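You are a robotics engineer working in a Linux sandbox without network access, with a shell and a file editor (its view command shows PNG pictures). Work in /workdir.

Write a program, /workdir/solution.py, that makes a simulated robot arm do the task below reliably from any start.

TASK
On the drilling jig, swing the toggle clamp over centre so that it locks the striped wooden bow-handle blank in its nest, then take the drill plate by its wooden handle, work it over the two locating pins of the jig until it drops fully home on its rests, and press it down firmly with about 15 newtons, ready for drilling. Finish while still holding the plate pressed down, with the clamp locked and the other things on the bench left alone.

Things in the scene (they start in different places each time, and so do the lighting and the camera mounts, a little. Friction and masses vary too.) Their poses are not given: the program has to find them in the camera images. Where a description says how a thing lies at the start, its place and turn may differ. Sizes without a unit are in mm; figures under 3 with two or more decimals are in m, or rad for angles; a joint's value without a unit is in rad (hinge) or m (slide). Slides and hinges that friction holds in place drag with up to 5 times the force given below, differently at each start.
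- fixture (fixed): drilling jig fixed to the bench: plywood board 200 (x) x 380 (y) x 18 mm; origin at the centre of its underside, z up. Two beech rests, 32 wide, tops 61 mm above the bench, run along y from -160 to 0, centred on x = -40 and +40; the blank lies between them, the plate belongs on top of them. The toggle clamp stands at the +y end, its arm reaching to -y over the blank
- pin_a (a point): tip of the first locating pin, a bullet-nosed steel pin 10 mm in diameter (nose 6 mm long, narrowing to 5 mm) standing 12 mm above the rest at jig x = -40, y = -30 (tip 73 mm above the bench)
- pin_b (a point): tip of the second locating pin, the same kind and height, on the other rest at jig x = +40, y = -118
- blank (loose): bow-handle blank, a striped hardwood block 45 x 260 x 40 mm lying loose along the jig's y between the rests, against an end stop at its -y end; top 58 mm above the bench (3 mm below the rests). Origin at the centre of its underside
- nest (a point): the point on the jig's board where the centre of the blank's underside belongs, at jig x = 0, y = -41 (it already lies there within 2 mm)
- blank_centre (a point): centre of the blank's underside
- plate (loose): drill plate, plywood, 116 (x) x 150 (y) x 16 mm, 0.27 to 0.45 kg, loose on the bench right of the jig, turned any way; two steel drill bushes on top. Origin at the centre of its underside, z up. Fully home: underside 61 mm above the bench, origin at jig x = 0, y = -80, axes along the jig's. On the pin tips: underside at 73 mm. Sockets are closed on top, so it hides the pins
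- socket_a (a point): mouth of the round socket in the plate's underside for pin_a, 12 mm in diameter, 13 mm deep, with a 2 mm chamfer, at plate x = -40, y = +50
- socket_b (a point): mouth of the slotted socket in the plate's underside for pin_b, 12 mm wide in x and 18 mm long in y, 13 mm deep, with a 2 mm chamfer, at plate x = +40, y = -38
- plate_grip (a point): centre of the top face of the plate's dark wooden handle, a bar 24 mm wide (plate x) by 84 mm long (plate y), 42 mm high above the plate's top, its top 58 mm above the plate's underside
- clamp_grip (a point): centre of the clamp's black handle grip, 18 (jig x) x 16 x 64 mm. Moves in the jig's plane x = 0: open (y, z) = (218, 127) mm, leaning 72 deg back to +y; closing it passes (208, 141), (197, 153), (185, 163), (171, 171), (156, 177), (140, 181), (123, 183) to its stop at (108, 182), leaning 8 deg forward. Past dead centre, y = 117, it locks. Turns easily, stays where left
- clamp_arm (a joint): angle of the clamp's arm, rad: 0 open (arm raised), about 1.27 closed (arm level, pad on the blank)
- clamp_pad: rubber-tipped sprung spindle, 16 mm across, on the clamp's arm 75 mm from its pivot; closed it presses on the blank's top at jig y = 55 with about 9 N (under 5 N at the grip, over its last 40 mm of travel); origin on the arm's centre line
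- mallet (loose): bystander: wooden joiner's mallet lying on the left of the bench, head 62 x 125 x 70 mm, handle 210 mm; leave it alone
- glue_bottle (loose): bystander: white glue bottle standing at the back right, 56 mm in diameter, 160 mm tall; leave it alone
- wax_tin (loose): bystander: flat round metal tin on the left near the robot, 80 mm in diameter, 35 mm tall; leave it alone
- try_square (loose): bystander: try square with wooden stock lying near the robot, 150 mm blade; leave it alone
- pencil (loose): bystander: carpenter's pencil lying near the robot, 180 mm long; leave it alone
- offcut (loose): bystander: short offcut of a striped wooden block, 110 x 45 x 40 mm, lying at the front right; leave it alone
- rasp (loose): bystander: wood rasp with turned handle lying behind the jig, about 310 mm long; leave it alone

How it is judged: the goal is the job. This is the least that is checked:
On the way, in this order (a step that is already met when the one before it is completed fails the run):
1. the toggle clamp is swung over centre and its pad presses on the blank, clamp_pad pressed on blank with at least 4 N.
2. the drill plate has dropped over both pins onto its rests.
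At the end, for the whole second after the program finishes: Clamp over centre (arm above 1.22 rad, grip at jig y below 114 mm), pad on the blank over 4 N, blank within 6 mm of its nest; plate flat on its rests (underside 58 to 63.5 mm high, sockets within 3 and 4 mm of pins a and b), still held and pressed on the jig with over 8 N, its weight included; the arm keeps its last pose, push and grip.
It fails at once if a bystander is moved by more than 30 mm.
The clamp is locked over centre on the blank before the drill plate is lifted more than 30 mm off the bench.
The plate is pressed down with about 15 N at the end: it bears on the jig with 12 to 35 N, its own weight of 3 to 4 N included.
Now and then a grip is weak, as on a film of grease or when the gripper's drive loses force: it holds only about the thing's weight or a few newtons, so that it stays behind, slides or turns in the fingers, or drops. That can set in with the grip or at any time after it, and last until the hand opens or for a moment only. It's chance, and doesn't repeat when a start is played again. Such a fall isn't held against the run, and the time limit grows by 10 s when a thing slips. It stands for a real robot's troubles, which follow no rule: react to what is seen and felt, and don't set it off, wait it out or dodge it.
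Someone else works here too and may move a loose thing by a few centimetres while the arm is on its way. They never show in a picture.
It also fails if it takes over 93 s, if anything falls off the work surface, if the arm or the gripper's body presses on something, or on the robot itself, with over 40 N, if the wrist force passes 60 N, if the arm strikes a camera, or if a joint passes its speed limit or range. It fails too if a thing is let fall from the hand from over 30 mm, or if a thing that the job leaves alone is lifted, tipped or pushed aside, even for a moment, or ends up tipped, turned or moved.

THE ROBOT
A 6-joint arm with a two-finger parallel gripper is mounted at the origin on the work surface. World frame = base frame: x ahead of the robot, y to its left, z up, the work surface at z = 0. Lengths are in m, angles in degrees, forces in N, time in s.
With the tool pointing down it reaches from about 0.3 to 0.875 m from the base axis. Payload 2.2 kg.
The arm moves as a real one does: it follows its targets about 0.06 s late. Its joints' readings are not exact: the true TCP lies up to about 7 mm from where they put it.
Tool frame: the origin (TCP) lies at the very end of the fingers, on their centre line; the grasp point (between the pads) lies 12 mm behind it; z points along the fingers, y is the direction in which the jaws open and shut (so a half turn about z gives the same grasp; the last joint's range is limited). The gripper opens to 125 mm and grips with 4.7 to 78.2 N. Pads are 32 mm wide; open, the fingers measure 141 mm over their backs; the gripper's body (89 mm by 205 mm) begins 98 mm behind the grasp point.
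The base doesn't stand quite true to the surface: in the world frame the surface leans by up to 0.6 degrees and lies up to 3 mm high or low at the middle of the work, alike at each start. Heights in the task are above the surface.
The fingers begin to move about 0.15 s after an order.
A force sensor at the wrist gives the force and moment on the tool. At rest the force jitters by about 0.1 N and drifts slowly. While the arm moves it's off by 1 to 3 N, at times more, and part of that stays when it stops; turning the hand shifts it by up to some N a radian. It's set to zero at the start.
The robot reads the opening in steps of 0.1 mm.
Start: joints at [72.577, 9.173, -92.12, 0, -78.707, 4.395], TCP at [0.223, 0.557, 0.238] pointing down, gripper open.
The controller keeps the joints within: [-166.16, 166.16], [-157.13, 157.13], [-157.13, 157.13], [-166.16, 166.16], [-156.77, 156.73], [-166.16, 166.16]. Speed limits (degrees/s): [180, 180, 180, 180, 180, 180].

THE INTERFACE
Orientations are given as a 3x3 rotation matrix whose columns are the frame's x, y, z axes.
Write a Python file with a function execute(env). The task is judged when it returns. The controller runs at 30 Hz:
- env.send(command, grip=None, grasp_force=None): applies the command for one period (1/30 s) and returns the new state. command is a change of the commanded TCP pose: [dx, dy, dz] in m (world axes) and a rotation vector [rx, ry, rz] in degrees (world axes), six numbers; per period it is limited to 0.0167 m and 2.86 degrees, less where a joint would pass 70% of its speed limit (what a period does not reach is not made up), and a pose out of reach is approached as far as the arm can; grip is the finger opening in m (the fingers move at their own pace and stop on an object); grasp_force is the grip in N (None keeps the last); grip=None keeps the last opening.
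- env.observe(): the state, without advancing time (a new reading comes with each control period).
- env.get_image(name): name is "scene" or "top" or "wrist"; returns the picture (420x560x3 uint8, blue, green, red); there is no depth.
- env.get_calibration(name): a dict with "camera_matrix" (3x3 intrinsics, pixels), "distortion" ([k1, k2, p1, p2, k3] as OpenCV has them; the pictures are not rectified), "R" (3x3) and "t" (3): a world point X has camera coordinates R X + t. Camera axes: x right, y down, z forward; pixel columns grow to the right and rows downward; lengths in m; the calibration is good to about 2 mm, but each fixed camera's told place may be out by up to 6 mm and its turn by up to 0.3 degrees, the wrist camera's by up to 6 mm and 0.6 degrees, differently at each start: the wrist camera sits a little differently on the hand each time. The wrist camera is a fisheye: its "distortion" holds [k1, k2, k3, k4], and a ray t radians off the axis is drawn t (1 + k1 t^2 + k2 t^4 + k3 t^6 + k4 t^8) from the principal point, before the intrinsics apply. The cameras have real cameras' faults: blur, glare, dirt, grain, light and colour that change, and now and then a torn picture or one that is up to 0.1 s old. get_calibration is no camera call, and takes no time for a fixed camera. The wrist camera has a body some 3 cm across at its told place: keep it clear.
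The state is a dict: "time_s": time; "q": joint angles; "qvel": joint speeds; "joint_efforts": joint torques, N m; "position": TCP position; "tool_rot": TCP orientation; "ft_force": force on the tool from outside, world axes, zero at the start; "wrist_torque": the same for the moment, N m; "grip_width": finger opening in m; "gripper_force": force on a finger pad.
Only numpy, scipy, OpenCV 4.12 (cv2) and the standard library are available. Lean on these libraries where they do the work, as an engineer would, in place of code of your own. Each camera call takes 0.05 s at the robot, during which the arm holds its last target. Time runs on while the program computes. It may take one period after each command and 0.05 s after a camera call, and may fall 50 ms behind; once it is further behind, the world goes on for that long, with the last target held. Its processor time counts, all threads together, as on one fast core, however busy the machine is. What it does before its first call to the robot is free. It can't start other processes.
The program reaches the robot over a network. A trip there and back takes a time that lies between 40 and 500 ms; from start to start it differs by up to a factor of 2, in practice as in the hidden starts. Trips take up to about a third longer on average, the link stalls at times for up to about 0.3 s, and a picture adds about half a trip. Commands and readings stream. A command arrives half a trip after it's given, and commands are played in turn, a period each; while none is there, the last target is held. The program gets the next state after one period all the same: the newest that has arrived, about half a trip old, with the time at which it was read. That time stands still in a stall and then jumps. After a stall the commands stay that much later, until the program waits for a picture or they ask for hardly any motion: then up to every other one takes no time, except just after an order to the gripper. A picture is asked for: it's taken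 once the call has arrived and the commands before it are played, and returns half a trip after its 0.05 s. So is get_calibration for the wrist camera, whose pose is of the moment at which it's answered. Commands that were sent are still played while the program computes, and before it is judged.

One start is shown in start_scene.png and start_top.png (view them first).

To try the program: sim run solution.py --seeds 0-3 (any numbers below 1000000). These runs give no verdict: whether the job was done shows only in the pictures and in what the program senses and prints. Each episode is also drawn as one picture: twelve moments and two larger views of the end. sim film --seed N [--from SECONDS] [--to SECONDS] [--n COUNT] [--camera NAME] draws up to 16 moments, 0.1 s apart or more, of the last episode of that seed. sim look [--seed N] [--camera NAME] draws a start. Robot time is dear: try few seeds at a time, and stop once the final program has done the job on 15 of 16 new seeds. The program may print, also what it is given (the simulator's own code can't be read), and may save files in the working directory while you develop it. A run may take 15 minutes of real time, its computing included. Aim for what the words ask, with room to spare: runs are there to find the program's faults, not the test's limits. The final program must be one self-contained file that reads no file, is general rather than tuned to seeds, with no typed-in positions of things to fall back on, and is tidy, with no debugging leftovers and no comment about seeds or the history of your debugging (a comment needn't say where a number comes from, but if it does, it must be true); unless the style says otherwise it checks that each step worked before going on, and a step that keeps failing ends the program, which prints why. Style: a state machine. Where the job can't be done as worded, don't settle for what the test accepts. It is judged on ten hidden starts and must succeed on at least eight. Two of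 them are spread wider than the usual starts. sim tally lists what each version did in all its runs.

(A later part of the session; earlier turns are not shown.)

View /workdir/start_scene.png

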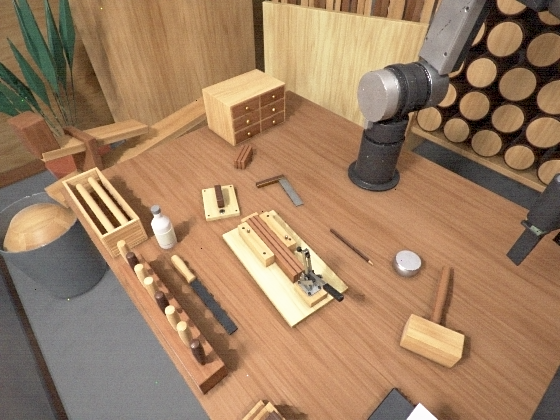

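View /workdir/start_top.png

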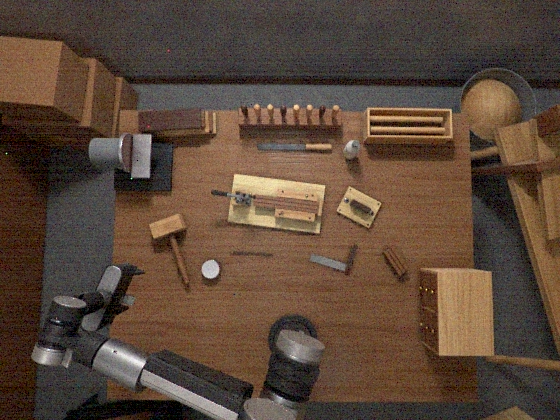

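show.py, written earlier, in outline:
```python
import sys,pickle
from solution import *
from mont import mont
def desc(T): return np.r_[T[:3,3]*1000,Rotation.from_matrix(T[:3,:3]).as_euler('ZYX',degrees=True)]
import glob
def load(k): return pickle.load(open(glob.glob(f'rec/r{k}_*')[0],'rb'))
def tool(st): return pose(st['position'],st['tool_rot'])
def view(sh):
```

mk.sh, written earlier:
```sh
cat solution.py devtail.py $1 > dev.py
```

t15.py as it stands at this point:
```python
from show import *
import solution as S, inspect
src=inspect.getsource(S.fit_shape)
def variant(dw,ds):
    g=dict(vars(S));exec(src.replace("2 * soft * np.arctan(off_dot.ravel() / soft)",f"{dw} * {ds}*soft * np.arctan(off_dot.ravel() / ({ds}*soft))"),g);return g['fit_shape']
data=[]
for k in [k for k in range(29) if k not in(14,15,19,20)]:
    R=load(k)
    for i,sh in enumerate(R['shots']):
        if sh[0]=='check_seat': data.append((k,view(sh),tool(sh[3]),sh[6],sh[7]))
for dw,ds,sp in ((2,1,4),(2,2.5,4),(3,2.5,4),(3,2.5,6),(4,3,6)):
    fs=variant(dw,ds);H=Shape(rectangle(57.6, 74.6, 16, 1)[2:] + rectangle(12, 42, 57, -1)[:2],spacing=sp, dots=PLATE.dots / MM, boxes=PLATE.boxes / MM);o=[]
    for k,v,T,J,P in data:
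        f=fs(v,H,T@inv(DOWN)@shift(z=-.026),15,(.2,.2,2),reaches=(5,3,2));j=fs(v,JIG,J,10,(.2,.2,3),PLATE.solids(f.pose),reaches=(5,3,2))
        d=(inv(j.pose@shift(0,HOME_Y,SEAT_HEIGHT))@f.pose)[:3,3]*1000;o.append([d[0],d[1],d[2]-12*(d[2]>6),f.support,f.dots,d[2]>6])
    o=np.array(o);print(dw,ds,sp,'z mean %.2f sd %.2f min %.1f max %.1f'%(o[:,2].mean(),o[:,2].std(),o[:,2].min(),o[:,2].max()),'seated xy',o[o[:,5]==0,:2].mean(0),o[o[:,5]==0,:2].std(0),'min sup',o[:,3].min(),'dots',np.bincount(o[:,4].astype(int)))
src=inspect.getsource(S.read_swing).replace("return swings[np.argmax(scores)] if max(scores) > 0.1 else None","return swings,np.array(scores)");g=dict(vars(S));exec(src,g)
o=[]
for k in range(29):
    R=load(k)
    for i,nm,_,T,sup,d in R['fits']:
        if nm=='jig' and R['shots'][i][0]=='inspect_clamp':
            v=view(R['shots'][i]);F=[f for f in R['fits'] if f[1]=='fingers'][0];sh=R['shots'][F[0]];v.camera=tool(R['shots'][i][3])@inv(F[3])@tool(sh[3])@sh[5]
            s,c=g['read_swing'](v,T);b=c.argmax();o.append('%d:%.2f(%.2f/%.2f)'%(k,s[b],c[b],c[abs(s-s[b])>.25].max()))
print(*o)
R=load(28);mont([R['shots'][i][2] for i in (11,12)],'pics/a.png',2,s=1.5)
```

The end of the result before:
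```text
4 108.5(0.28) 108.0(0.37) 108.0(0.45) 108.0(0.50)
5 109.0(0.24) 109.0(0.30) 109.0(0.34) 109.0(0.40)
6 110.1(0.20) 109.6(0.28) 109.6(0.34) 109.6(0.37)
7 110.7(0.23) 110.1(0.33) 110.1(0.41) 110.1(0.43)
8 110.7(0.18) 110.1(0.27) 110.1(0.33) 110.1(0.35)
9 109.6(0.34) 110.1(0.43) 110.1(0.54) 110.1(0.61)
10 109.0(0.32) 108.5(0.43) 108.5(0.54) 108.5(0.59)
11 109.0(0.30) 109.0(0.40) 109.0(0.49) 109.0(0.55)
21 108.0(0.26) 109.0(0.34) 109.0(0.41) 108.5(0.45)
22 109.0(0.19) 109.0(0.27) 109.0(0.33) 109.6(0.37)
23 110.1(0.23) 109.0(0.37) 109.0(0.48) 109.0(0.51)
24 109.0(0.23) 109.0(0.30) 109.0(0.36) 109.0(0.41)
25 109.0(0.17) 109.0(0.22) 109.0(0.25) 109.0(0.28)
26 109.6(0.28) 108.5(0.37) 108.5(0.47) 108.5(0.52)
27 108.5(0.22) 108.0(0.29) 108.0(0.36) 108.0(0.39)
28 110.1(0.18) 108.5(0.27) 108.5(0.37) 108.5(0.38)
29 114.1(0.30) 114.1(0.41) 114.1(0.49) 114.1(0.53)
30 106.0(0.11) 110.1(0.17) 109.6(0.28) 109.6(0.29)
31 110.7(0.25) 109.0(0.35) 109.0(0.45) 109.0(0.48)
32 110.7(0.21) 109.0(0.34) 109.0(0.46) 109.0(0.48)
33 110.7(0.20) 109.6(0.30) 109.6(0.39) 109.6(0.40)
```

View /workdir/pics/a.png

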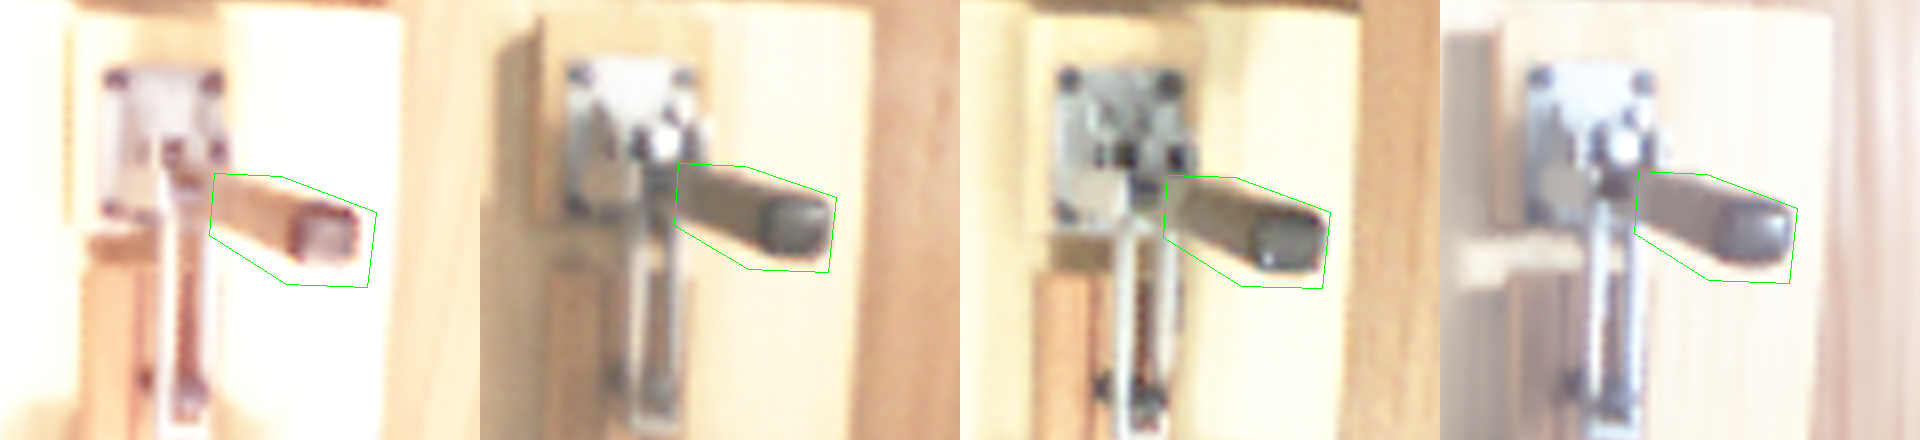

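```bash
cd /workdir && wc -l solution.py && cat solution.py | head -520
```

```bash
cd /workdir && cat t17.py; cat ed.py; cat mk.sh
```

```text
972 solution.py
"""Locks the jig's toggle clamp, then seats the drill plate on its pins and presses it down.

A fixed camera finds the jig and the plate roughly; the wrist camera then fits their edges
and screw heads. The plate looks the same from both ends but belongs on the pins one way
only, so it is tried by feel and given a half turn if it stands on the pin tips.
"""
from collections import Counter
from dataclasses import dataclass
from enum import Enum, auto

import cv2
import numpy as np
from scipy.interpolate import CubicSpline
from scipy.ndimage import map_coordinates
from scipy.optimize import least_squares
from scipy.signal.windows import tukey
from scipy.spatial.distance import cdist
from scipy.spatial.transform import Rotation

MM = 1e-3
RATE = 30
WORKSPACE = (0.25, 0.85, -0.6, 0.45)  # x and y range in which things are looked for

# Clamp: (y, z) of the grip's centre in the jig and its lean, from open (0) to the stop (1).
SWING = np.linspace(0, 1, 9)
GRIP_PATH = CubicSpline(SWING, MM * np.array([
    (218, 127), (208, 141), (197, 153), (185, 163), (171, 171),
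    (156, 177), (140, 181), (123, 183), (108, 182)]))
GRIP_LEAN = (72, -8)
GRIP_SIZE = MM * np.array([18, 16, 64])
LOCKED_Y = 112 * MM       # nearer the stop than dead centre
CLAMP_BITE = 14 * MM      # finger tips below the grip's centre
CLAMP_OVERRUN = 10 * MM   # aimed beyond the stop, which the arm's give turns into a push
CLAMP_EASE = 0.55 * MM    # drawn back per newton of that push
CLAMP_GRIP_FORCE = 10.0   # light, so that the grip can pivot between the pads

# Plate: heights are those of its underside.
HOME_Y, SEAT_HEIGHT, PIN_HEIGHT = -80 * MM, 61 * MM, 73 * MM
CARRY_HEIGHT, HOVER_HEIGHT = 110 * MM, 82 * MM
OVER_BOTTLE_HEIGHT = 185 * MM
BOTTLE_BERTH = 145 * MM   # the plate's half diagonal, the bottle's radius and a margin
TRIAL_LIFT = 20 * MM
HANDLE_WIDTH = 24 * MM
PLATE_BITE = 24 * MM      # finger tips above the plate's underside
ABOVE_HANDLE = 80 * MM    # the same, for the last look before they come down
PLATE_GRIP_FORCE = 60.0
PUSH_FORCE, PLATE_WEIGHT = 15.0, 3.5
FLAT_RADIUS = 40 * MM     # a centre of pressure this near the middle is well inside the rests
EDGE_RADIUS = 55 * MM     # one this far out may be on their edge

# Arm
FULL_OPENING, PLATE_OPENING, CLAMP_OPENING = 0.125, 0.100, 0.060
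DOWN_STIFFNESS = 8000.0   # N/m, pushing straight down on something
GIVE_UP, GIVE_OUT = 0.22 * MM, 0.25 * MM  # the hand yields so far to 1 N from below,
GIVE_TILT = 0.03          # tilting by so many degrees
GIVE_SIDEWAYS = 0.4 * MM  # and so far to 1 N from the side
TILT_STIFFNESS = np.array([2.0, 3.3])  # N m per degree, about x and y
SENSOR_SETBACK = 0.248    # from the TCP back to the point about which moments are read
RAMP = 0.4                # s, to gather or lose speed
FORCE_LIMIT = 40.0
MAX_TRIES = 4


# ------------------------------------------------------------------ rigid poses (4x4)

def pose(position=(0, 0, 0), rotation=np.eye(3)):
    T = np.eye(4)
    T[:3, :3], T[:3, 3] = rotation, position
    return T


def shift(x=0.0, y=0.0, z=0.0):
    return pose((x, y, z))


def turn(axis, degrees):
    return pose(rotation=Rotation.from_euler(axis, degrees, degrees=True).as_matrix())


def inv(T):
    return np.linalg.inv(T)


def apply(T, points):
    return np.asarray(points) @ T[:3, :3].T + T[:3, 3]


def yaw_of(T):
    return np.degrees(np.arctan2(T[1, 0], T[0, 0]))


def tilt_of(T):
    return np.degrees(np.arccos(min(1.0, abs(T[2, 2]))))


def levelled(T):
    return shift(*T[:3, 3]) @ turn("z", yaw_of(T))


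def at_height(T, z):
    return shift(z=z - T[2, 3]) @ T


def close_to(A, B, distance, degrees):
    angle = Rotation.from_matrix(A[:3, :3].T @ B[:3, :3]).magnitude()
    return np.linalg.norm(A[:3, 3] - B[:3, 3]) < distance and np.degrees(angle) < degrees


HALF_TURN = turn("z", 180)
DOWN = turn("z", 90) @ turn("x", 180)  # hand above a thing, jaws along its x, camera at its +y


# ------------------------------------------------------------------ shapes

class Shape:
    """What a thing shows a camera, given in mm in its own frame.

    lines: (start, end, direction of the brighter side); dots: centres of dark screw
    heads and holes; boxes: (low corner, high corner) of the parts that hide things.
    """

    def __init__(self, lines, spacing, dots=(), boxes=()):
        points, along, bright = [], [], []
        for start, end, side in lines:
            start, end = np.array(start, float), np.array(end, float)
            length = np.linalg.norm(end - start)
            count = max(2, round(length / spacing))
            points.append(np.linspace(start, end, count))
            along.append(np.tile((end - start) / length, (count, 1)))
            bright.append(np.tile(side, (count, 1)))
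        self.points = np.vstack(points) * MM
        self.along, self.bright = np.vstack(along), np.vstack(bright).astype(float)
        self.dots = np.array(dots, float).reshape(-1, 3) * MM
        self.boxes = np.array(boxes, float).reshape(-1, 2, 3) * MM

    def solids(self, T):
        return [(T, box) for box in self.boxes]


def rectangle(x, y, z, sign, inset=4):
    """The sides, then the ends, of a level rectangle: brighter inside (sign 1) or outside (-1)."""
    sides = [((s * x, inset - y, z), (s * x, y - inset, z), (-s * sign, 0, 0)) for s in (-1, 1)]
    ends = [((inset - x, s * y, z), (x - inset, s * y, z), (0, -s * sign, 0)) for s in (-1, 1)]
    return sides + ends


# The plywood's edges show a little inside its stated size.
JIG = Shape(
    rectangle(99.4, 189.4, 18, 1)
    + [((s * 24, -155, 61), (s * 24, -5, 61), (s, 0, 0)) for s in (-1, 1)],
    spacing=8,
    dots=[(x, y, 61) for x in (-46, 46) for y in (-20, -140)],
    boxes=[((-56, -160, 18), (56, 0, 60)), ((-32, -187, 18), (32, -169, 54)),
           ((-32, 92, 18), (32, 178, 62)), ((-24, 45, 62), (24, 170, 165)),
           ((-12, 130, 90), (12, 255, 150))])

PLATE = Shape(
    rectangle(57.6, 74.6, 16, 1) + rectangle(12, 42, 57, -1)[:2],
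    spacing=5,
    dots=[(x, y, 16) for x in (-48, 48) for y in (-65, 65)] + [(0, -58, 19), (0, 58, 19)],
    boxes=[((-58, -75, 0), (58, 75, 15)), ((-11, -42, 16), (11, 42, 55))])

PLATE_HANDLE = Shape(rectangle(12, 42, 57, -1, inset=2), spacing=4)

# Over the jig the plate's sides are plywood on plywood and would mislead a fit.
HELD_PLATE = Shape(rectangle(57.6, 74.6, 16, 1)[2:] + rectangle(12, 42, 57, -1)[:2],
                   spacing=4, dots=PLATE.dots / MM, boxes=PLATE.boxes / MM)

OPEN_FINGERS = Shape(
    [line for s in (-1, 1) for line in (
        ((-12, s * 62.5, 0), (8, s * 62.5, 0), (0, 0, 1)),
        ((-16, s * 62.5, -8), (-16, s * 62.5, -52), (-1, 0, 0)),
        ((16, s * 67.7, -12), (16, s * 70.5, -85), (1, 0, 0)))],
    spacing=3)


def hand_solids(tool, opening):
    """The gripper's body and fingers, with a margin, as boxes that hide things."""
    half = opening / 2 / MM
    boxes = [((-45, -105, -200), (45, 105, -154)), ((-15, -105, -160), (15, 105, -109)),
             ((-18, half - 3, -110), (19, half + 11, 3)), ((-18, -half - 11, -110), (19, 3 - half, 3)),
             ((-18, half, -120), (19, half + 50, -100)), ((-18, -half - 50, -120), (19, -half, -100))]
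    return [(tool, np.array(box) * MM) for box in boxes]


# ------------------------------------------------------------------ vision

def sample(picture, pixels):
    return map_coordinates(picture, [pixels[..., 1], pixels[..., 0]], order=1, mode="nearest")


def pixel_grid(reach):
    steps = np.arange(-reach, reach + 0.01, 0.5)
    return np.stack(np.meshgrid(steps, steps), axis=-1).reshape(-1, 2)


def camera_pose(calibration):
    return inv(pose(calibration["t"], calibration["R"]))


class View:
    """One picture with its camera's model and pose, and the solids that block it."""

    def __init__(self, image, calibration, camera, fisheye=False, solids=()):
        self.image = image
        self.K = np.asarray(calibration["camera_matrix"], float)
        self.distortion = np.asarray(calibration["distortion"], float)
        self.camera, self.fisheye, self.solids = camera, fisheye, list(solids)
        self.grey = cv2.GaussianBlur(image[..., 1].astype(np.float32), (0, 0), 0.7)
        self.log = np.log(self.grey + 12)
        self.spots = cv2.GaussianBlur(self.log, (0, 0), 2.6) - cv2.GaussianBlur(self.log, (0, 0), 1.0)

    def project(self, points):
        local = apply(inv(self.camera), points).reshape(-1, 1, 3)
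        if not len(local):
            return np.zeros((0, 2))
        model = cv2.fisheye.projectPoints if self.fisheye else cv2.projectPoints
        return model(local, np.zeros(3), np.zeros(3), self.K, self.distortion)[0].reshape(-1, 2)

    def sees(self, points, solids=()):
        """Which points lie in the picture with no box between them and the camera."""
        pixels = self.project(points)
        seen = np.all((pixels > 8) & (pixels < np.array(self.grey.shape[::-1]) - 8), axis=1)
        for T, (low, high) in [*self.solids, *solids]:
            eye = apply(inv(T), self.camera[:3, 3])
            rays = apply(inv(T), points) - eye + 1e-12
            a, b = (low - eye) / rays, (high - eye) / rays
            enter, leave = np.minimum(a, b).max(axis=1), np.maximum(a, b).min(axis=1)
            seen &= ~((enter < leave) & (enter < 1) & (leave > 0))
        return seen

    def find_edges(self, T, shape, keep, reach):
        """Pixels of the edges nearest the shape's lines, their normals and strengths."""
        points = shape.points[keep]
        at = self.project(apply(T, points))
        along = self.project(apply(T, points + MM * shape.along[keep])) - at
        side = self.project(apply(T, points + MM * shape.bright[keep])) - at
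        along /= np.linalg.norm(along, axis=1, keepdims=True)
        normal = along[:, ::-1] * (1, -1)
        normal *= np.sign(np.sum(normal * side, axis=1, keepdims=True))
        steps = np.arange(-reach, reach + 0.01, 0.5)
        rays = at[:, None] + steps[:, None] * normal[:, None]
        light, dark = (sum(sample(self.grey, rays + d * normal[:, None] + k * along[:, None])
                           for k in (-1, 0, 1)) for d in (0.7, -0.7))
        rise = (light - dark) / (light + dark + 60).mean(axis=1, keepdims=True)
        best = np.argmax(rise * np.exp(-0.5 * (steps / reach) ** 2), axis=1).clip(1, len(steps) - 2)
        before, peak, after = (rise[np.arange(len(at)), best + k] for k in (-1, 0, 1))
        fraction = (0.5 * (before - after) / np.minimum(before - 2 * peak + after, -1e-6)).clip(-1, 1)
        return at + (steps[best] + 0.5 * fraction)[:, None] * normal, normal, peak

    def find_dots(self, T, dots, reach):
        """Pixels of the dark spots nearest the given dots, and their strengths."""
        grid, patch = pixel_grid(reach), pixel_grid(2)
        pixels = self.project(apply(T, dots))[:, None] + grid
        score = sample(self.spots, pixels) * np.exp(-0.5 * np.sum(grid ** 2, axis=1) / reach ** 2)
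        centres = pixels[np.arange(len(dots)), score.argmax(axis=1)]
        peak = sample(self.spots, centres)
        weight = np.maximum(sample(self.spots, centres[:, None] + patch) - 0.5 * peak[:, None], 1e-9)
        return centres + weight @ patch / weight.sum(axis=1, keepdims=True), peak


@dataclass
class Fit:
    pose: np.ndarray
    support: float  # share of the visible outline that lies on an edge in the picture
    dots: int       # screw heads and holes found where they belong

    @property
    def quality(self):
        return self.support + 0.1 * self.dots


def fit_shape(view, shape, guess, slack, turn_slack, solids=(), reaches=(8, 5, 3, 2)):
    """Pulls a shape onto its edges and dots; the slacks (mm, degrees) tie it to the guess."""
    scale = np.r_[np.ones(3) * slack * MM, np.ones(3) * np.radians(turn_slack)]

    def moved(x):
        return guess @ pose(x[:3] * scale[:3], Rotation.from_rotvec(x[3:] * scale[3:]).as_matrix())

    x = np.zeros(6)
    for reach in reaches:
        T = moved(x)
        blocking = [*solids, *shape.solids(T)]
        keep = view.sees(apply(T, shape.points), blocking)
        if keep.sum() < 20:
            return Fit(guess, 0.0, 0)
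        edges, normals, rise = view.find_edges(T, shape, keep, reach)
        dots = shape.dots[view.sees(apply(T, shape.dots), blocking)]
        spots, depth = view.find_dots(T, dots, reach)
        dots, spots = dots[depth > 0.025], spots[depth > 0.025]
        points = np.vstack([shape.points[keep], dots])
        weight, soft = (rise / 0.03).clip(0, 1), reach / 5

        def misses(x):
            pixels = view.project(apply(moved(x), points))
            return np.sum((pixels[:len(edges)] - edges) * normals, axis=1), pixels[len(edges):] - spots

        def residuals(x):
            off_edge, off_dot = misses(x)
            return np.r_[weight * soft * np.arctan(off_edge / soft),
                         2 * soft * np.arctan(off_dot.ravel() / soft), x]

        x = least_squares(residuals, x, max_nfev=8, ftol=1e-3).x
    off_edge, off_dot = misses(x)
    return Fit(moved(x), np.mean((np.abs(off_edge) < 0.8) & (rise > 0.012)),
               int(np.sum(np.linalg.norm(off_dot, axis=1) < 1.2)))


def around(T, radius):
    return T[0, 3] - radius, T[0, 3] + radius, T[1, 3] - radius, T[1, 3] + radius


def search_shape(view, shape, region, yaws, height=0.0, count=2, cell=4 * MM):
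    """The level poses in a region whose outline matches best, as (score, pose), best first."""
    half = int(np.linalg.norm(shape.points[:, :2], axis=1).max() / cell) + 2
    xs = np.arange(region[0] - half * cell, region[1] + half * cell, cell)
    ys = np.arange(region[2] - half * cell, region[3] + half * cell, cell)
    X, Y = np.meshgrid(xs, ys)
    levels, level_of = np.unique(shape.points[:, 2], return_inverse=True)
    fields = []
    for z in levels:
        plane = np.stack([X.ravel(), Y.ravel(), np.full(X.size, z + height)], axis=1)
        flat = sample(view.log, view.project(plane).reshape(*X.shape, 2))
        dy, dx = np.gradient(cv2.GaussianBlur(flat, (0, 0), 1.0))
        seen = view.sees(plane).reshape(X.shape)
        fields += [g * seen / (np.hypot(dx, dy) + 0.02) for g in (dx, dy)]
    field = np.dstack(fields).astype(np.float32)
    scores = []
    for yaw in yaws:
        R = turn("z", yaw)
        cols, rows = (np.round(apply(R, shape.points)[:, :2] / cell).astype(int) + half).T
        template = np.zeros((2 * half + 1, 2 * half + 1, len(fields)), np.float32)
        for axis in (0, 1):
            np.add.at(template, (rows, cols, 2 * level_of + axis), apply(R, shape.bright)[:, axis])
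        scores.append(cv2.matchTemplate(field, template, cv2.TM_CCORR) / len(rows))
    scores, found = np.array(scores), []
    for _ in range(count):
        k, row, col = np.unravel_index(scores.argmax(), scores.shape)
        place = shift(xs[col + half], ys[row + half], height)
        found.append((scores[k, row, col], place @ turn("z", yaws[k])))
        scores[:, max(row - 8, 0):row + 9, max(col - 8, 0):col + 9] = -1
    return found


def spot_shape(view, shape, yaws):
    """The pose of the one clear match in the workspace, or None."""
    (best, T), (second, _) = search_shape(view, shape, WORKSPACE, yaws)
    return T if best > max(0.5, second + 0.08) else None


def spot_bottle(views, jig):
    """The places right of the jig where the views show something tall and white, or None."""
    X, Y = np.meshgrid(np.arange(*WORKSPACE[:2], 8 * MM), np.arange(*WORKSPACE[2:], 8 * MM))
    places = np.c_[X.ravel(), Y.ravel(), np.zeros(X.size)]
    x, y, _ = apply(inv(jig), places).T
    places = places[(y < -0.2) | ((y < 0) & (np.abs(x) > 0.11))]
    scores = []
    for view in views:
        log = np.log(cv2.GaussianBlur(view.image, (0, 0), 1.2) + 12.0)
        bench = np.log(cv2.medianBlur(view.image, 51) + 12.0)
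        blue, green, _ = np.moveaxis(log - bench, 2, 0)
        white = np.minimum(blue + 0.4, 2 * (blue - green)).clip(0)
        axis = [view.project(places + (0, 0, z)) for z in np.arange(20, 141, 15) * MM]
        scores.append(np.percentile(sample(white, np.array(axis)), 25, axis=0))
    score = np.sqrt(np.prod(scores, axis=0))
    return places[score > 0.75 * score.max(), :2] if score.max() > 0.12 else None


def plate_guesses(view, near, radius, bench):
    """Where a loose plate may lie: as expected, flat on the bench, or fallen on the jig."""
    yield near
    region, yaws = around(near, radius), np.arange(0, 180, 6.0)
    yield search_shape(view, PLATE, region, yaws, bench)[0][1]
    handles = [found for height in (0.03, 0.065) for found in
               search_shape(view, PLATE_HANDLE, region, yaws, bench + height, cell=3 * MM)]
    handles.sort(key=lambda found: -found[0])
    top = shift(z=PLATE_HANDLE.points[0, 2])
    for tilt in (np.eye(4), turn("x", 18), turn("x", -18), turn("y", 18), turn("y", -18)):
        for _, T in handles[:3]:
            yield T @ top @ tilt @ inv(top)


def fit_loose_plate(view, near, radius, bench):
    """The plate's pose from the guess that fits best, or None if none convinces."""
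    best = Fit(near, 0.0, 0)
    for guess in plate_guesses(view, near, radius, bench):
        best = max(best, fit_shape(view, PLATE, guess, 30, 8), key=lambda fit: fit.quality)
        if best.quality > 1.25:
            break
    on_bench = tilt_of(best.pose) < 4 and abs(best.pose[2, 3] - bench) < 12 * MM
    return best.pose if best.quality > (0.75 if on_bench else 0.95) else None


def fit_near_plate(view, near):
    """The plate's pose from between the fingers, where too little shows to tell its tilt."""
    fit = fit_shape(view, PLATE, near, 20, (0.1, 0.1, 8))
    return fit.pose if fit.quality > 0.72 else None


def fit_held_plate(view, tool, gripped):
    """The plate's pose, given that it can only have slid along the pads, or None."""
    guesses = [tool @ shift(z=slide * MM) @ gripped for slide in (0, 12, 24)]
    for shape, dots, support in ((HELD_PLATE, 3, 0.1), (HELD_PLATE, 2, 0.5), (PLATE, 0, 0.8)):
        for guess in guesses:
            fit = fit_shape(view, shape, guess, 15, (0.2, 0.2, 2), reaches=(5, 3, 2))
            if fit.dots >= dots and fit.support > support:
                return fit.pose
    # Glare has washed out the screws: the handle and the front edge can still confirm the grip.
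    fit = fit_shape(view, HELD_PLATE, guesses[0], 0.3, 0.1, reaches=(2,))
    return fit.pose if fit.support > 0.4 else None


def read_swing(view, jig):
    """How far the clamp's handle is swung (0 open, 1 at the stop), or None if it isn't seen."""
    corners = np.array(list(np.ndindex(2, 2, 2))) * GRIP_SIZE - GRIP_SIZE / 2
    swings, scores = np.linspace(0, 1.05, 85), []
    for swing in swings:
        lean = GRIP_LEAN[0] + swing * (GRIP_LEAN[1] - GRIP_LEAN[0])
        grip = jig @ shift(0, *GRIP_PATH(swing)) @ turn("x", -lean)
        hull = cv2.convexHull(view.project(apply(grip, corners)).astype(np.float32))[:, 0]
        sides = np.roll(hull, -1, axis=0) - hull
        lengths = np.linalg.norm(sides, axis=1)
        outward = (sides[:, ::-1] * (1, -1) / lengths[:, None])[:, None]
        rim = hull[:, None] + np.linspace(0.1, 0.9, 9)[:, None] * sides[:, None]
        contrast = sample(view.log, rim + 1.2 * outward) - sample(view.log, rim - 1.2 * outward)
        scores.append(np.average(contrast.mean(axis=1), weights=lengths))
    return swings[np.argmax(scores)] if max(scores) > 0.05 else None


# ------------------------------------------------------------------ arm

class Obstructed(Exception):
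    """The wrist felt more force than any step of the job needs."""


class Slipped(Exception):
    """The jaws closed on nothing while they should hold something."""


class Arm:
    """Absolute moves, pictures and force readings over the delayed, incremental interface."""

    def __init__(self, env):
        self.env = env
        self.calibration = env.get_calibration("wrist")
        self.state = env.observe()
        self.target = self.tool
        self.mount = inv(self.tool) @ camera_pose(self.calibration)
        self.zero = np.zeros(6)
        self.held_width = 0.0

    @property
    def tool(self):
        return pose(self.state["position"], self.state["tool_rot"])

    @property
    def opening(self):
        return self.state["grip_width"]

    @property
    def wrench(self):
        return np.r_[self.state["ft_force"], self.state["wrist_torque"]] - self.zero

    def tare(self):
        self.zero = self.zero + self.settle()

    def send(self, T, guarded=True, **gripper):
        spin = Rotation.from_matrix(T[:3, :3] @ self.target[:3, :3].T).as_rotvec(degrees=True)
        self.state = self.env.send(np.r_[T[:3, 3] - self.target[:3, 3], spin], **gripper)
        self.target = T
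        if guarded and np.linalg.norm(self.state["ft_force"]) > FORCE_LIMIT:
            raise Obstructed
        if guarded and self.opening < 0.6 * self.held_width:
            raise Slipped

    def hold(self, seconds, guarded=True):
        for _ in range(round(seconds * RATE)):
            self.send(self.target, guarded)

    def follow(self, path, seconds, guarded=True):
        """Runs along path(0..1) at a pace of once in `seconds`, starting and stopping gently."""
        ramp = min(RAMP, np.sqrt(RAMP * max(seconds, 0.05)))
        duration = max(seconds, ramp) + ramp
        pace = tukey(int(duration * RATE) + 2, 2 * ramp / duration)[1:-1]
        for u in np.cumsum(pace) / pace.sum():
            self.send(path(u), guarded)

    def move(self, goal, speed=0.28, guarded=True):
        """Moves in a line; the hand turns by way of straight ahead, inside the last joint's range."""
        start, yaw = self.target, yaw_of(goal) - yaw_of(self.target)
        travel = goal[:3, 3] - start[:3, 3]
        tilt = Rotation.from_matrix((inv(turn("z", yaw) @ start) @ goal)[:3, :3]).as_rotvec()

        def path(u):
            R = (turn("z", u * yaw) @ start)[:3, :3] @ Rotation.from_rotvec(u * tilt).as_matrix()
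            return pose(start[:3, 3] + u * travel, R)

        angle = np.hypot(yaw, np.degrees(np.linalg.norm(tilt)))
        self.follow(path, max(np.linalg.norm(travel) / speed, angle / 75), guarded)

    def rise_to(self, z):
        if self.target[2, 3] < z:
            self.move(at_height(self.target, z))

    def settle(self):
        """Waits until every command is played, and returns the mean wrench at rest."""
        self.hold(0.15)
        self.env.get_calibration("wrist")  # answered only after the commands before it
        readings = []
        for _ in range(4):
            self.send(self.target)
            readings.append(self.wrench)
        return np.mean(readings, axis=0)

    def set_opening(self, opening):
        """Orders the fingers to an opening; they travel while the arm goes on."""
        self.held_width = 0.0
        self.send(self.target, grip=opening)

    def release(self, opening):
```

```text
from show import *
import solution as S, inspect
base=inspect.getsource(S.read_swing).replace("np.linspace(0, 1.05, 85)","np.linspace(0.8, 1.08, 57)").replace("return swings[np.argmax(scores)] if max(scores) > 0.05 else None","return swings[np.argmax(scores)],max(scores)")
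V=[]
for d,o in ((0,1.2),(2,1.2),(3,1.5),(2,2.0)):
    g=dict(vars(S));g['GRIP_SIZE']=GRIP_SIZE-d*MM;exec(base.replace('1.2',str(o)),g);V.append(g['read_swing'])
ims=[]
for k in list(range(4,12))+list(range(21,34)):
    R=load(k)
    f=[f for f in R['fits'] if f[1]=='jig' and R['shots'][f[0]][0]=='inspect_clamp'][-1];sh=R['shots'][f[0]];v=view(sh);J=f[3]
    print(k,*['%.1f(%.2f)'%(GRIP_PATH(r[0])[0]*1000,r[1]) for r in [F(v,J) for F in V]])
    if k>=30:
        im=cv2.resize(sh[2],None,fx=8,fy=8,interpolation=cv2.INTER_CUBIC)
        corners = np.array(list(np.ndindex(2, 2, 2))) * GRIP_SIZE - GRIP_SIZE / 2
        grip = J @ shift(0, *GRIP_PATH(1)) @ turn("x", 8);h=cv2.convexHull(((v.project(apply(grip,corners))+.5)*8).astype(np.int32));cv2.polylines(im,[h],True,(0,255,0),1)
        ims.append(im[145*8:200*8,295*8:355*8])
mont(ims,'pics/a.png',4)
s=open('solution.py').read()
def rep(a,b):
    global s
    assert s.count(a)>=1,a
    s=s.replace(a,b)
def between(a,b,new):
    global s
    i=s.index(a);j=s.index(b,i);s=s[:i]+new+s[j:]
def save(): open('solution.py','w').write(s)
cat solution.py devtail.py $1 > dev.py
```

```bash
cd /workdir && sed -n 520,980p solution.py
```

```text
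    def release(self, opening):
        self.set_opening(opening)
        self.hold(0.3)
        self.settle()

    def grasp(self, width, force):
        """Closes the jaws; true if they stop on something of the given width."""
        self.send(self.target, grip=0.0, grasp_force=force)
        self.hold(0.4)
        for _ in range(3):
            self.settle()
            if self.opening < width + 3 * MM:
                break
        if abs(self.opening - width) < 3 * MM:
            self.held_width = width
        return self.held_width > 0

    def look(self):
        self.hold(0.25)
        image = self.env.get_image("wrist")
        self.state = self.env.observe()
        return View(image, self.calibration, self.tool @ self.mount, True,
                    hand_solids(self.tool, self.opening))

    def calibrate(self, view):
        """Corrects the camera's mount, and the view, by where the open fingers appear."""
        solids, view.solids = view.solids, []
        fingers = fit_shape(view, OPEN_FINGERS, self.tool, 6, 0.4)
        if fingers.support > 0.7:
            self.mount = inv(fingers.pose) @ view.camera
        view.camera, view.solids = self.tool @ self.mount, solids
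        return fingers.support > 0.7

    def touch_down(self, depth, force):
        """Sinks until something bears; the target never leads the last reading by much."""
        sag, floor = self.tool[2, 3] - self.target[2, 3], self.target[2, 3] - depth
        for _ in range(8 * RATE):
            if self.wrench[2] > force or self.target[2, 3] < floor:
                break
            lowest = self.tool[2, 3] - sag - 3 * MM
            z = np.clip(lowest, self.target[2, 3] - 0.012 / RATE, self.target[2, 3])
            self.send(at_height(self.target, z))

    def bear_down(self, force, pivot):
        """Pushes with a force through a point in the tool's frame, tilting to lie flat.

        The hand aims off by as much as the arm will yield under that force. Returns how far
        from the point the centre of pressure ends up.
        """
        touching = shift(z=self.settle()[2] / DOWN_STIFFNESS) @ self.target
        centre = apply(touching, pivot)
        lever = centre - apply(touching, (0, 0, -SENSOR_SETBACK))
        out = np.r_[centre[:2], 0] / np.linalg.norm(centre[:2])
        push, levelling = 0.75 * force, np.zeros(3)
        for _ in range(6):
            tilt = levelling + push * GIVE_TILT * np.cross((0, 0, 1), out)
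            aim = pose(centre - push * (GIVE_OUT * out + (0, 0, GIVE_UP)),
                       Rotation.from_rotvec(tilt, degrees=True).as_matrix())
            self.move(aim @ shift(*-centre) @ touching)
            wrench = self.settle()
            error, moment = force - wrench[2], (wrench[3:] - np.cross(lever, wrench[:3]))[:2]
            off_centre = np.linalg.norm(moment) / max(wrench[2], force / 2)
            flat = off_centre < FLAT_RADIUS
            if abs(error) < 1.8 and flat:
                break
            push += error * (0.75 if error > 0 else 1.1)  # the joints stick when easing off
            if not flat:
                levelling[:2] += moment / TILT_STIFFNESS
        return off_centre


# ------------------------------------------------------------------ the job

class State(Enum):
    SURVEY = auto()
    INSPECT_CLAMP = auto()
    GRIP_CLAMP = auto()
    SWING_CLAMP = auto()
    FIND_PLATE = auto()
    APPROACH_PLATE = auto()
    GRIP_PLATE = auto()
    LIFT = auto()
    CARRY = auto()
    ALIGN = auto()
    LOWER = auto()
    CHECK_SEAT = auto()
    WORK_IN = auto()
    PRESS = auto()
    LET_GO = auto()
    DONE = auto()
    FAILED = auto()


class Job:
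    """The state machine: each state is the method of its name and returns the next state."""

    def __init__(self, env):
        self.env, self.arm = env, Arm(env)
        self.setbacks = Counter()
        self.calibrated = False
        self.jig = self.plate = self.bottle = None  # in the world
        self.gripped = self.in_hand = None  # the plate in the tool's frame: as taken, and now
        self.taken_from = None
        self.swing = 0.0     # the first grip is made where the open clamp has its handle
        self.clamp_tried = self.locked = False
        self.stalls = 0      # times that the plate has stood on the pin tips
        self.worked = False  # whether it has been worked over them since it was lowered

    def run(self):
        state = State.SURVEY
        while state not in (State.DONE, State.FAILED):
            try:
                state = getattr(self, state.name.lower())()
            except Slipped:
                state = self.after_slip()
            except Obstructed:
                state = self.after_obstacle()

    def say(self, text):
        print(f"{self.arm.state['time_s']:5.1f} s  {text}")

    def retry(self, state, reason):
        self.setbacks[reason] += 1
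        if self.setbacks[reason] >= MAX_TRIES:
            self.say(f"giving up: {reason}, {MAX_TRIES} times")
            return State.FAILED
        self.say(reason)
        return state

    def after_slip(self):
        self.arm.held_width = 0.0
        if not self.locked:
            return self.retry(State.INSPECT_CLAMP, "the clamp's grip slipped out of the hand")
        self.plate = at_height(levelled(self.arm.tool @ self.in_hand), self.jig[2, 3])
        self.trace_back(0.06)
        return self.retry(State.FIND_PLATE, "the plate slipped out of the hand")

    def after_obstacle(self):
        arm, reason = self.arm, "the hand met an obstacle"
        arm.move(shift(z=3 * MM) @ arm.tool, guarded=False)
        if not self.locked:
            arm.held_width = 0.0
            arm.send(arm.target, guarded=False, grip=CLAMP_OPENING)
        arm.hold(0.8, guarded=False)
        if not self.locked:
            return self.retry(State.INSPECT_CLAMP, reason)
        return self.retry(State.CARRY if arm.held_width else State.FIND_PLATE, reason)

    # --- geometry

    def over_jig(self, x, y, z):
        return self.jig @ shift(x, y, z) @ DOWN

    def on_clamp(self, swing):
        y, z = GRIP_PATH(swing)
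        return self.over_jig(0, y, z - CLAMP_BITE)

    def on_plate(self, height):
        """The hand over the plate's handle, the nearer way round that the last joint allows."""
        bearing = np.degrees(np.arctan2(self.plate[1, 3], self.plate[0, 3]))
        ways = [self.plate @ way @ shift(z=height) @ DOWN for way in (np.eye(4), HALF_TURN)]
        allowed = [T for T in ways if abs(yaw_of(T) - bearing) < 140 and abs(yaw_of(T)) < 140]
        return min(allowed, key=lambda T: abs(yaw_of(T) - yaw_of(self.arm.target)))

    def holding_at(self, height):
        """The hand's pose that has the plate square above its home."""
        return self.jig @ shift(0, HOME_Y, height) @ inv(self.in_hand)

    def from_home(self):
        """The plate's pose in the frame of its home."""
        return inv(self.jig @ shift(0, HOME_Y, SEAT_HEIGHT)) @ self.plate

    def sunk(self):
        """How far down the pins the plate is: 0 on their tips, 1 on the rests."""
        return 1 - self.from_home()[2, 3] / (PIN_HEIGHT - SEAT_HEIGHT)

    def is_home(self, height_leeway):
        """Only the right way round can the plate lie this low at this place."""
        T = self.from_home()
        return (np.linalg.norm(T[:2, 3]) < 5 * MM and T[2, 3] < height_leeway
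                and abs(T[1, 0]) < np.radians(3) and tilt_of(T) < 4)

    def grip_failed(self):
        return (not close_to(self.in_hand, self.gripped, 4.5 * MM, 4)
                or self.arm.state["gripper_force"] < PLATE_GRIP_FORCE / 2)

    def give_half_turn(self):
        """Takes the plate's other end for its front."""
        self.plate, self.gripped, self.in_hand = (
            T @ HALF_TURN for T in (self.plate, self.gripped, self.in_hand))

    def trace_back(self, distance):
        """Moves the guess of where a fallen plate lies back along the way it was carried."""
        if self.taken_from is not None:
            back = self.taken_from - self.plate[:2, 3]
            self.plate = shift(*back * distance / max(np.linalg.norm(back), distance)) @ self.plate

    def bottle_in_way(self, start, end):
        return self.bottle is None or cdist(np.linspace(start, end, 30), self.bottle).min() < BOTTLE_BERTH

    # --- looking

    def see_jig(self, view, solids=()):
        fit = fit_shape(view, JIG, self.jig, 10, (0.2, 0.2, 3), solids, reaches=(5, 3, 2))
        if fit.support > 0.6:
            self.jig = fit.pose
        return fit.support > 0.6

    def note_loose_plate(self, T):
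        """Takes a measured pose, if there is one, keeping the same end for the front."""
        if T is not None:
            T = levelled(T) if tilt_of(T) < 3 else T
            self.plate = T if T[:3, 0] @ self.plate[:3, 0] > 0 else T @ HALF_TURN
        return T is not None

    def see_loose_plate(self, radius):
        return self.note_loose_plate(fit_loose_plate(self.arm.look(), self.plate, radius, self.jig[2, 3]))

    def see_held_plate(self, view):
        T = fit_held_plate(view, self.arm.tool, self.gripped)
        if T is not None:
            self.plate, self.in_hand = T, inv(self.arm.tool) @ T
        return T is not None

    def see_plate_on_jig(self):
        view = self.arm.look()
        return self.see_held_plate(view) and self.see_jig(view, PLATE.solids(self.plate))

    # --- states

    def survey(self):
        views = []
        for name in ("top", "scene"):
            calibration = self.env.get_calibration(name)
            views.append(View(self.env.get_image(name), calibration, camera_pose(calibration)))
        for view in views:
            if self.jig is None:
                self.jig = spot_shape(view, JIG, np.arange(-45, 46, 3.0))
            if self.plate is None:
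                self.plate = spot_shape(view, PLATE, np.arange(-90, 90, 6.0))
        if self.jig is None or self.plate is None:
            return self.retry(State.SURVEY, "the fixed cameras don't show the jig and the plate")
        self.bottle = spot_bottle(views, self.jig)
        return State.INSPECT_CLAMP

    def inspect_clamp(self):
        """Looks from one side, where the handle stands out against the board."""
        arm, unseen = self.arm, "the wrist camera doesn't show the jig and its clamp"
        arm.set_opening(FULL_OPENING)
        arm.rise_to(self.jig[2, 3] + 0.235)
        arm.move(self.over_jig(-0.09, 0.03 - 0.03 * self.setbacks[unseen], 0.26))
        view = arm.look()
        self.calibrated = self.calibrated or arm.calibrate(view)
        yaws = yaw_of(self.jig) + np.arange(-6, 7, 2.0)
        guess = search_shape(view, JIG, around(self.jig, 0.04), yaws, self.jig[2, 3])[0][1]
        fit = fit_shape(view, JIG, guess, 30, (0.4, 0.4, 5))
        if fit.support < 0.7:
            return self.retry(State.INSPECT_CLAMP, unseen)
        self.jig = fit.pose
        if not self.clamp_tried:
            return State.GRIP_CLAMP
        swing = read_swing(view, self.jig)
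        if swing is None:
            return self.retry(State.INSPECT_CLAMP, unseen)
        self.swing, grip_y = min(swing, 1.0), GRIP_PATH(swing)[0]
        self.locked = grip_y < LOCKED_Y
        if not self.locked:
            return self.retry(State.GRIP_CLAMP, "the clamp isn't locked")
        self.say(f"clamp locked: its grip is seen at y = {grip_y / MM:.0f} mm")
        return State.FIND_PLATE

    def grip_clamp(self):
        arm = self.arm
        self.clamp_tried = True
        arm.set_opening(CLAMP_OPENING)
        arm.move(shift(z=0.09) @ self.on_clamp(self.swing))
        self.see_jig(arm.look())
        arm.move(self.on_clamp(self.swing), speed=0.15)
        arm.tare()
        if not arm.grasp(GRIP_SIZE[0], CLAMP_GRIP_FORCE):
            arm.release(CLAMP_OPENING)
            return self.retry(State.INSPECT_CLAMP, "the jaws missed the clamp's grip")
        across = self.jig[:3, 0]  # the grip has drawn the hand into the clamp's true plane
        self.jig = shift(*across * (across @ (arm.tool - arm.target)[:3, 3])) @ self.jig
        arm.move(self.on_clamp(self.swing))
        return State.SWING_CLAMP

    def swing_clamp(self):
        arm, start, back = self.arm, self.swing, self.jig[:3, 1]
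        arm.follow(lambda u: self.on_clamp(start + u * (1 - start)), 2.2 * (1 - start))
        arm.move(shift(*-CLAMP_OVERRUN * back) @ arm.target, speed=0.03)
        for _ in range(4):  # unloads the stop, off which the handle would spring back when let go
            push = arm.settle()[:3] @ back
            if push < 5:
                break
            arm.move(shift(*(push - 1) * CLAMP_EASE * back) @ arm.target, speed=0.03)
        arm.release(CLAMP_OPENING)
        return State.INSPECT_CLAMP

    def find_plate(self):
        arm, unseen = self.arm, "the wrist camera doesn't show the plate"
        tries = self.setbacks[unseen]
        arm.set_opening(PLATE_OPENING)
        arm.rise_to(0.19)
        self.plate = levelled(self.plate)
        arm.move(at_height(self.on_plate(0), 0.22 + 0.02 * tries) @ shift(x=-0.03))
        if not self.see_loose_plate(0.16 + 0.03 * tries):
            self.trace_back(0.12)
            return self.retry(State.FIND_PLATE, unseen)
        return State.APPROACH_PLATE

    def approach_plate(self):
        """Comes just above the handle and looks again, as the plate may have been moved."""
        for _ in range(3):
            if tilt_of(self.plate) > 45:
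                self.say("giving up: the plate lies too steeply to be taken by its handle")
                return State.FAILED
            self.arm.move(self.on_plate(ABOVE_HANDLE))
            if not self.see_loose_plate(0.1):
                break
            if close_to(self.on_plate(ABOVE_HANDLE), self.arm.tool, 25 * MM, 12):
                return State.GRIP_PLATE
        return self.retry(State.FIND_PLATE, "the hand didn't get above the plate")

    def grip_plate(self):
        arm = self.arm
        for _ in range(3):
            arm.move(self.on_plate(PLATE_BITE), speed=0.1)
            seen = self.note_loose_plate(fit_near_plate(arm.look(), self.plate))
            if not seen:
                return self.retry(State.APPROACH_PLATE, "the plate isn't seen between the fingers")
            if close_to(self.on_plate(PLATE_BITE), arm.tool, 3.5 * MM, 4):
                break
        else:
            return self.retry(State.APPROACH_PLATE, "the fingers didn't get beside the plate's handle")
        self.taken_from = self.plate[:2, 3]
        self.gripped = self.in_hand = inv(self.on_plate(PLATE_BITE)) @ self.plate
        home = self.is_home(5 * MM)
        if home:
            arm.tare()
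            arm.zero[2] -= PLATE_WEIGHT  # as if zeroed with the plate hanging in the hand
        if not arm.grasp(HANDLE_WIDTH, PLATE_GRIP_FORCE):
            arm.release(PLATE_OPENING)
            return self.retry(State.FIND_PLATE, "the jaws missed the plate's handle")
        self.see_held_plate(arm.look())
        self.gripped = self.in_hand
        return State.PRESS if home else State.LIFT

    def lift(self):
        """Lifts a little and checks that the plate came along."""
        arm = self.arm
        arm.move(shift(z=TRIAL_LIFT) @ arm.target, speed=0.08)
        seen = any(self.see_held_plate(arm.look()) for _ in range(2))
        if not seen or self.grip_failed():
            slid = (self.in_hand - self.gripped)[2, 3] if seen else 0.0
            arm.tare()
            arm.touch_down(TRIAL_LIFT - slid, 6)
            return self.retry(State.LET_GO, "the grip gave way as the plate was lifted")
        if not self.stalls and self.from_home()[0, 0] < 0:
            self.give_half_turn()
        return State.CARRY

    def carry(self):
        """Keeps the plate low, where a fall does least harm, unless the bottle is in the way."""
        arm, goal = self.arm, self.holding_at(CARRY_HEIGHT)
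        start, end = arm.target[:2, 3], goal[:2, 3]
        if np.linalg.norm(end - start) > 0.05 and self.bottle_in_way(start, end):
            goal = self.holding_at(OVER_BOTTLE_HEIGHT)
        arm.rise_to(goal[2, 3])
        arm.move(goal)
        return State.ALIGN

    def align(self):
        """Squares the plate with the jig, both measured in the same picture."""
        for height in (CARRY_HEIGHT, HOVER_HEIGHT):
            self.arm.move(self.holding_at(height), speed=0.2)
            if not self.see_plate_on_jig():
                return self.retry(State.ALIGN, "the plate and the jig aren't both seen")
        self.arm.move(self.holding_at(HOVER_HEIGHT - 3 * MM))
        return State.LOWER

    def lower(self):
        self.worked = False
        self.arm.tare()
        self.arm.touch_down(0.06, 6)
        return State.CHECK_SEAT

    def check_seat(self):
        if not self.see_plate_on_jig():
            return self.retry(State.CHECK_SEAT, "the lowered plate and the jig aren't both seen")
        x, y, z = self.from_home()[:3, 3]
        self.say(f"plate lowered: ({x / MM:.1f}, {y / MM:.1f}, {z / MM:.1f}) mm from home")
        if self.grip_failed():
            return self.retry(State.LET_GO, "the plate has slid in the fingers")
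        if self.is_home(6 * MM):
            return State.PRESS
        reversed_seat = self.sunk() > 0.5 and y > 7 * MM  # it fits the wrong way round, 12 mm along
        if (self.stalls or self.sunk() > 0.3) and not (self.worked or reversed_seat):
            return State.WORK_IN
        self.stalls += 1
        self.give_half_turn()
        return self.retry(State.CARRY, "the plate won't go home this way round")

    def work_in(self):
        """Rubs the plate over the pins in a spiral, then gives way to the chamfers that caught."""
        arm, self.worked = self.arm, True
        arm.move(shift(z=(arm.settle()[2] - 10) / DOWN_STIFFNESS) @ arm.target)
        start = arm.target

        def spiral(u):
            radius = 7 * MM * np.sin(np.pi * u ** 2)
            return shift(radius * np.cos(6 * np.pi * u), radius * np.sin(6 * np.pi * u)) @ start

        if self.sunk() < 0.25:
            arm.follow(spiral, 2.5)
        for _ in range(4):
            arm.touch_down(0.02, 10)
            side_load = arm.settle()[:2]
            if np.linalg.norm(side_load) < 4:
                break
            arm.move(shift(*side_load * GIVE_SIDEWAYS) @ arm.target)
            arm.settle()
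        return State.CHECK_SEAT

    def press(self):
        arm, wanted = self.arm, PUSH_FORCE + PLATE_WEIGHT
        off_centre = arm.bear_down(wanted, self.in_hand[:3, 3])
        if not self.see_plate_on_jig():
            return self.retry(State.PRESS, "the pressed plate and the jig aren't both seen")
        force = arm.settle()[2]
        if self.grip_failed():
            return self.retry(State.LET_GO, "the grip gave way under the push")
        if off_centre > EDGE_RADIUS:
            return self.retry(State.LET_GO, "the plate stands on an edge")
        if not self.is_home(4.5 * MM):
            return self.retry(State.WORK_IN, "the plate isn't home under the push")
        if abs(force - wanted) > 3:
            return self.retry(State.PRESS, "the push doesn't hold steady")
        self.say(f"done: the plate is home and bears on the jig with {force:.1f} N")
        return State.DONE

    def let_go(self):
        """Opens the jaws round the plate, which is resting on something, to grip it afresh."""
        arm = self.arm
        arm.settle()
        arm.move(arm.tool)
        arm.release(PLATE_OPENING)
        return State.APPROACH_PLATE


def execute(env):
    cv2.setNumThreads(1)
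    Job(env).run()
```

```bash
cd /workdir && cat > e.py <<'EOF'
from ed import *
import ed
ed.rep("""    corners = np.array(list(np.ndindex(2, 2, 2))) * GRIP_SIZE - GRIP_SIZE / 2
    swings, scores = np.linspace(0, 1.05, 85), []""","""    size = GRIP_SIZE - 3 * MM  # its edges are rounded, so it looks thinner than it is
    corners = (np.array(list(np.ndindex(2, 2, 2))) - 0.5) * size
    swings, scores = np.linspace(0, 1.05, 141), []""")
ed.rep("sample(view.log, rim + 1.2 * outward) - sample(view.log, rim - 1.2 * outward)","sample(view.log, rim + 1.5 * outward) - sample(view.log, rim - 1.5 * outward)")
ed.save()
EOF
python3 e.py && python3 -m pyflakes solution.py; cat > t18.py <<'EOF'
from show import *
import solution as S, glob, time
for k in range(0,40):
    try: R=load(k)
    except Exception as e: continue
    out=[]
    for f in R['fits']:
        if f[1]=='jig' and R['shots'][f[0]][0]=='inspect_clamp':
            v=view(R['shots'][f[0]]);t=time.time();s=S.read_swing(v,f[3]);out.append(None if s is None else round(float(GRIP_PATH(s)[0]*1000),1))
    print(k,out,round(time.time()-t,3))
EOF
python3 t18.py
```

```text
0 [214.5, 109.0] 0.018
1 [218.0, 109.0] 0.016
2 [209.1, 109.8] 0.015
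3 [209.7, 108.3] 0.015
4 [204.6, 107.5] 0.016
5 [218.0, 109.0] 0.015
6 [216.9, 109.8] 0.015
7 [218.0, 109.8] 0.016
8 [209.7, 109.8] 0.015
9 [215.1, 109.8] 0.015
10 [201.9, 108.3] 0.015
11 [212.1, 109.0] 0.015
12 [119.7, 110.7] 0.015
13 [215.7, 109.0] 0.014
14 [218.0, 109.8] 0.016
15 [218.0, 109.0] 0.015
16 [119.7, 110.7] 0.015
17 [215.1, 109.0] 0.015
18 [218.0, 109.8] 0.015
19 [218.0, 109.0] 0.015
20 [218.0, 141.0, 109.0] 0.015
21 [218.0, 215.1, 215.1, 109.0] 0.015
22 [212.1, 109.0] 0.014
23 [213.9, 109.0] 0.015
24 [205.2, 109.0] 0.015
25 [214.5, 109.0] 0.015
26 [212.1, 108.3] 0.014
27 [215.7, 107.5] 0.015
28 [201.9, 108.3] 0.015
29 [216.9, 114.1] 0.015
30 [212.1, 109.8] 0.014
31 [216.3, 109.0] 0.015
32 [213.4, 109.0] 0.014
33 [218.0, 109.8] 0.014
```

```bash
cd /workdir && cat > t18.py <<'EOF'
from show import *
import solution as S, inspect
src=inspect.getsource(S.read_swing).replace("return swings[np.argmax(scores)] if max(scores) > 0.05 else None","return swings,np.array(scores)")
g=dict(vars(S));exec(src,g);F=g['read_swing']
for k in range(0,34):
    R=load(k);out=[]
    for f in R['fits']:
        if f[1]=='jig' and R['shots'][f[0]][0]=='inspect_clamp':
            v=view(R['shots'][f[0]]);s,c=F(v,f[3]);i=c.argmax()
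            out.append('%.0f:%.2f (open %.2f, shut %.2f)'%(GRIP_PATH(s[i])[0]*1000,c[i],c[s<.1].max(),c[s>.9].max()))
    print(k,*out,sep=' | ')
EOF
python3 t18.py
```

```text
0 | 215:0.50 (open 0.50, shut 0.11) | 109:0.53 (open 0.01, shut 0.53)
1 | 218:0.39 (open 0.39, shut 0.10) | 109:0.42 (open -0.00, shut 0.42)
2 | 209:0.15 (open 0.15, shut 0.10) | 110:0.29 (open -0.01, shut 0.29)
3 | 210:0.36 (open 0.36, shut 0.05) | 108:0.45 (open 0.00, shut 0.45)
4 | 205:0.26 (open 0.21, shut 0.05) | 107:0.44 (open 0.03, shut 0.44)
5 | 218:0.28 (open 0.28, shut 0.15) | 109:0.34 (open -0.01, shut 0.34)
6 | 217:0.25 (open 0.25, shut 0.10) | 110:0.34 (open -0.03, shut 0.34)
7 | 218:0.35 (open 0.35, shut 0.11) | 110:0.41 (open 0.00, shut 0.41)
8 | 210:0.35 (open 0.35, shut 0.07) | 110:0.33 (open 0.01, shut 0.33)
9 | 215:0.33 (open 0.33, shut 0.16) | 110:0.54 (open -0.02, shut 0.54)
10 | 202:0.35 (open 0.19, shut 0.10) | 108:0.54 (open 0.00, shut 0.54)
11 | 212:0.22 (open 0.22, shut 0.21) | 109:0.49 (open -0.00, shut 0.49)
12 | 120:0.11 (open 0.04, shut 0.10) | 111:0.46 (open -0.04, shut 0.46)
13 | 216:0.33 (open 0.33, shut 0.16) | 109:0.49 (open 0.02, shut 0.49)
14 | 218:0.36 (open 0.36, shut 0.10) | 110:0.40 (open 0.00, shut 0.40)
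15 | 218:0.29 (open 0.29, shut 0.16) | 109:0.35 (open -0.01, shut 0.35)
16 | 120:0.11 (open 0.04, shut 0.10) | 111:0.46 (open -0.04, shut 0.46)
17 | 215:0.33 (open 0.33, shut 0.14) | 109:0.52 (open 0.03, shut 0.52)
18 | 218:0.36 (open 0.36, shut 0.11) | 110:0.39 (open 0.00, shut 0.39)
19 | 218:0.29 (open 0.29, shut 0.16) | 109:0.36 (open -0.01, shut 0.36)
20 | 218:0.29 (open 0.29, shut 0.16) | 141:0.44 (open -0.01, shut 0.05) | 109:0.35 (open -0.01, shut 0.35)
21 | 218:0.11 (open 0.11, shut 0.06) | 215:0.13 (open 0.13, shut 0.05) | 215:0.23 (open 0.23, shut 0.09) | 109:0.41 (open -0.01, shut 0.41)
22 | 212:0.30 (open 0.30, shut 0.12) | 109:0.33 (open -0.00, shut 0.33)
23 | 214:0.30 (open 0.30, shut 0.15) | 109:0.48 (open -0.02, shut 0.48)
24 | 205:0.28 (open 0.22, shut 0.11) | 109:0.36 (open 0.00, shut 0.36)
25 | 215:0.59 (open 0.59, shut 0.05) | 109:0.25 (open -0.00, shut 0.25)
26 | 212:0.44 (open 0.44, shut 0.10) | 108:0.47 (open 0.01, shut 0.47)
27 | 216:0.20 (open 0.20, shut 0.08) | 107:0.36 (open -0.01, shut 0.36)
28 | 202:0.34 (open 0.18, shut 0.09) | 108:0.37 (open -0.00, shut 0.37)
29 | 217:0.43 (open 0.43, shut 0.10) | 114:0.49 (open -0.01, shut 0.49)
30 | 212:0.30 (open 0.30, shut 0.09) | 110:0.28 (open 0.00, shut 0.28)
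31 | 216:0.44 (open 0.44, shut 0.10) | 109:0.45 (open -0.01, shut 0.45)
32 | 213:0.29 (open 0.29, shut 0.14) | 109:0.46 (open -0.02, shut 0.46)
33 | 218:0.36 (open 0.36, shut 0.11) | 110:0.38 (open 0.00, shut 0.38)
```

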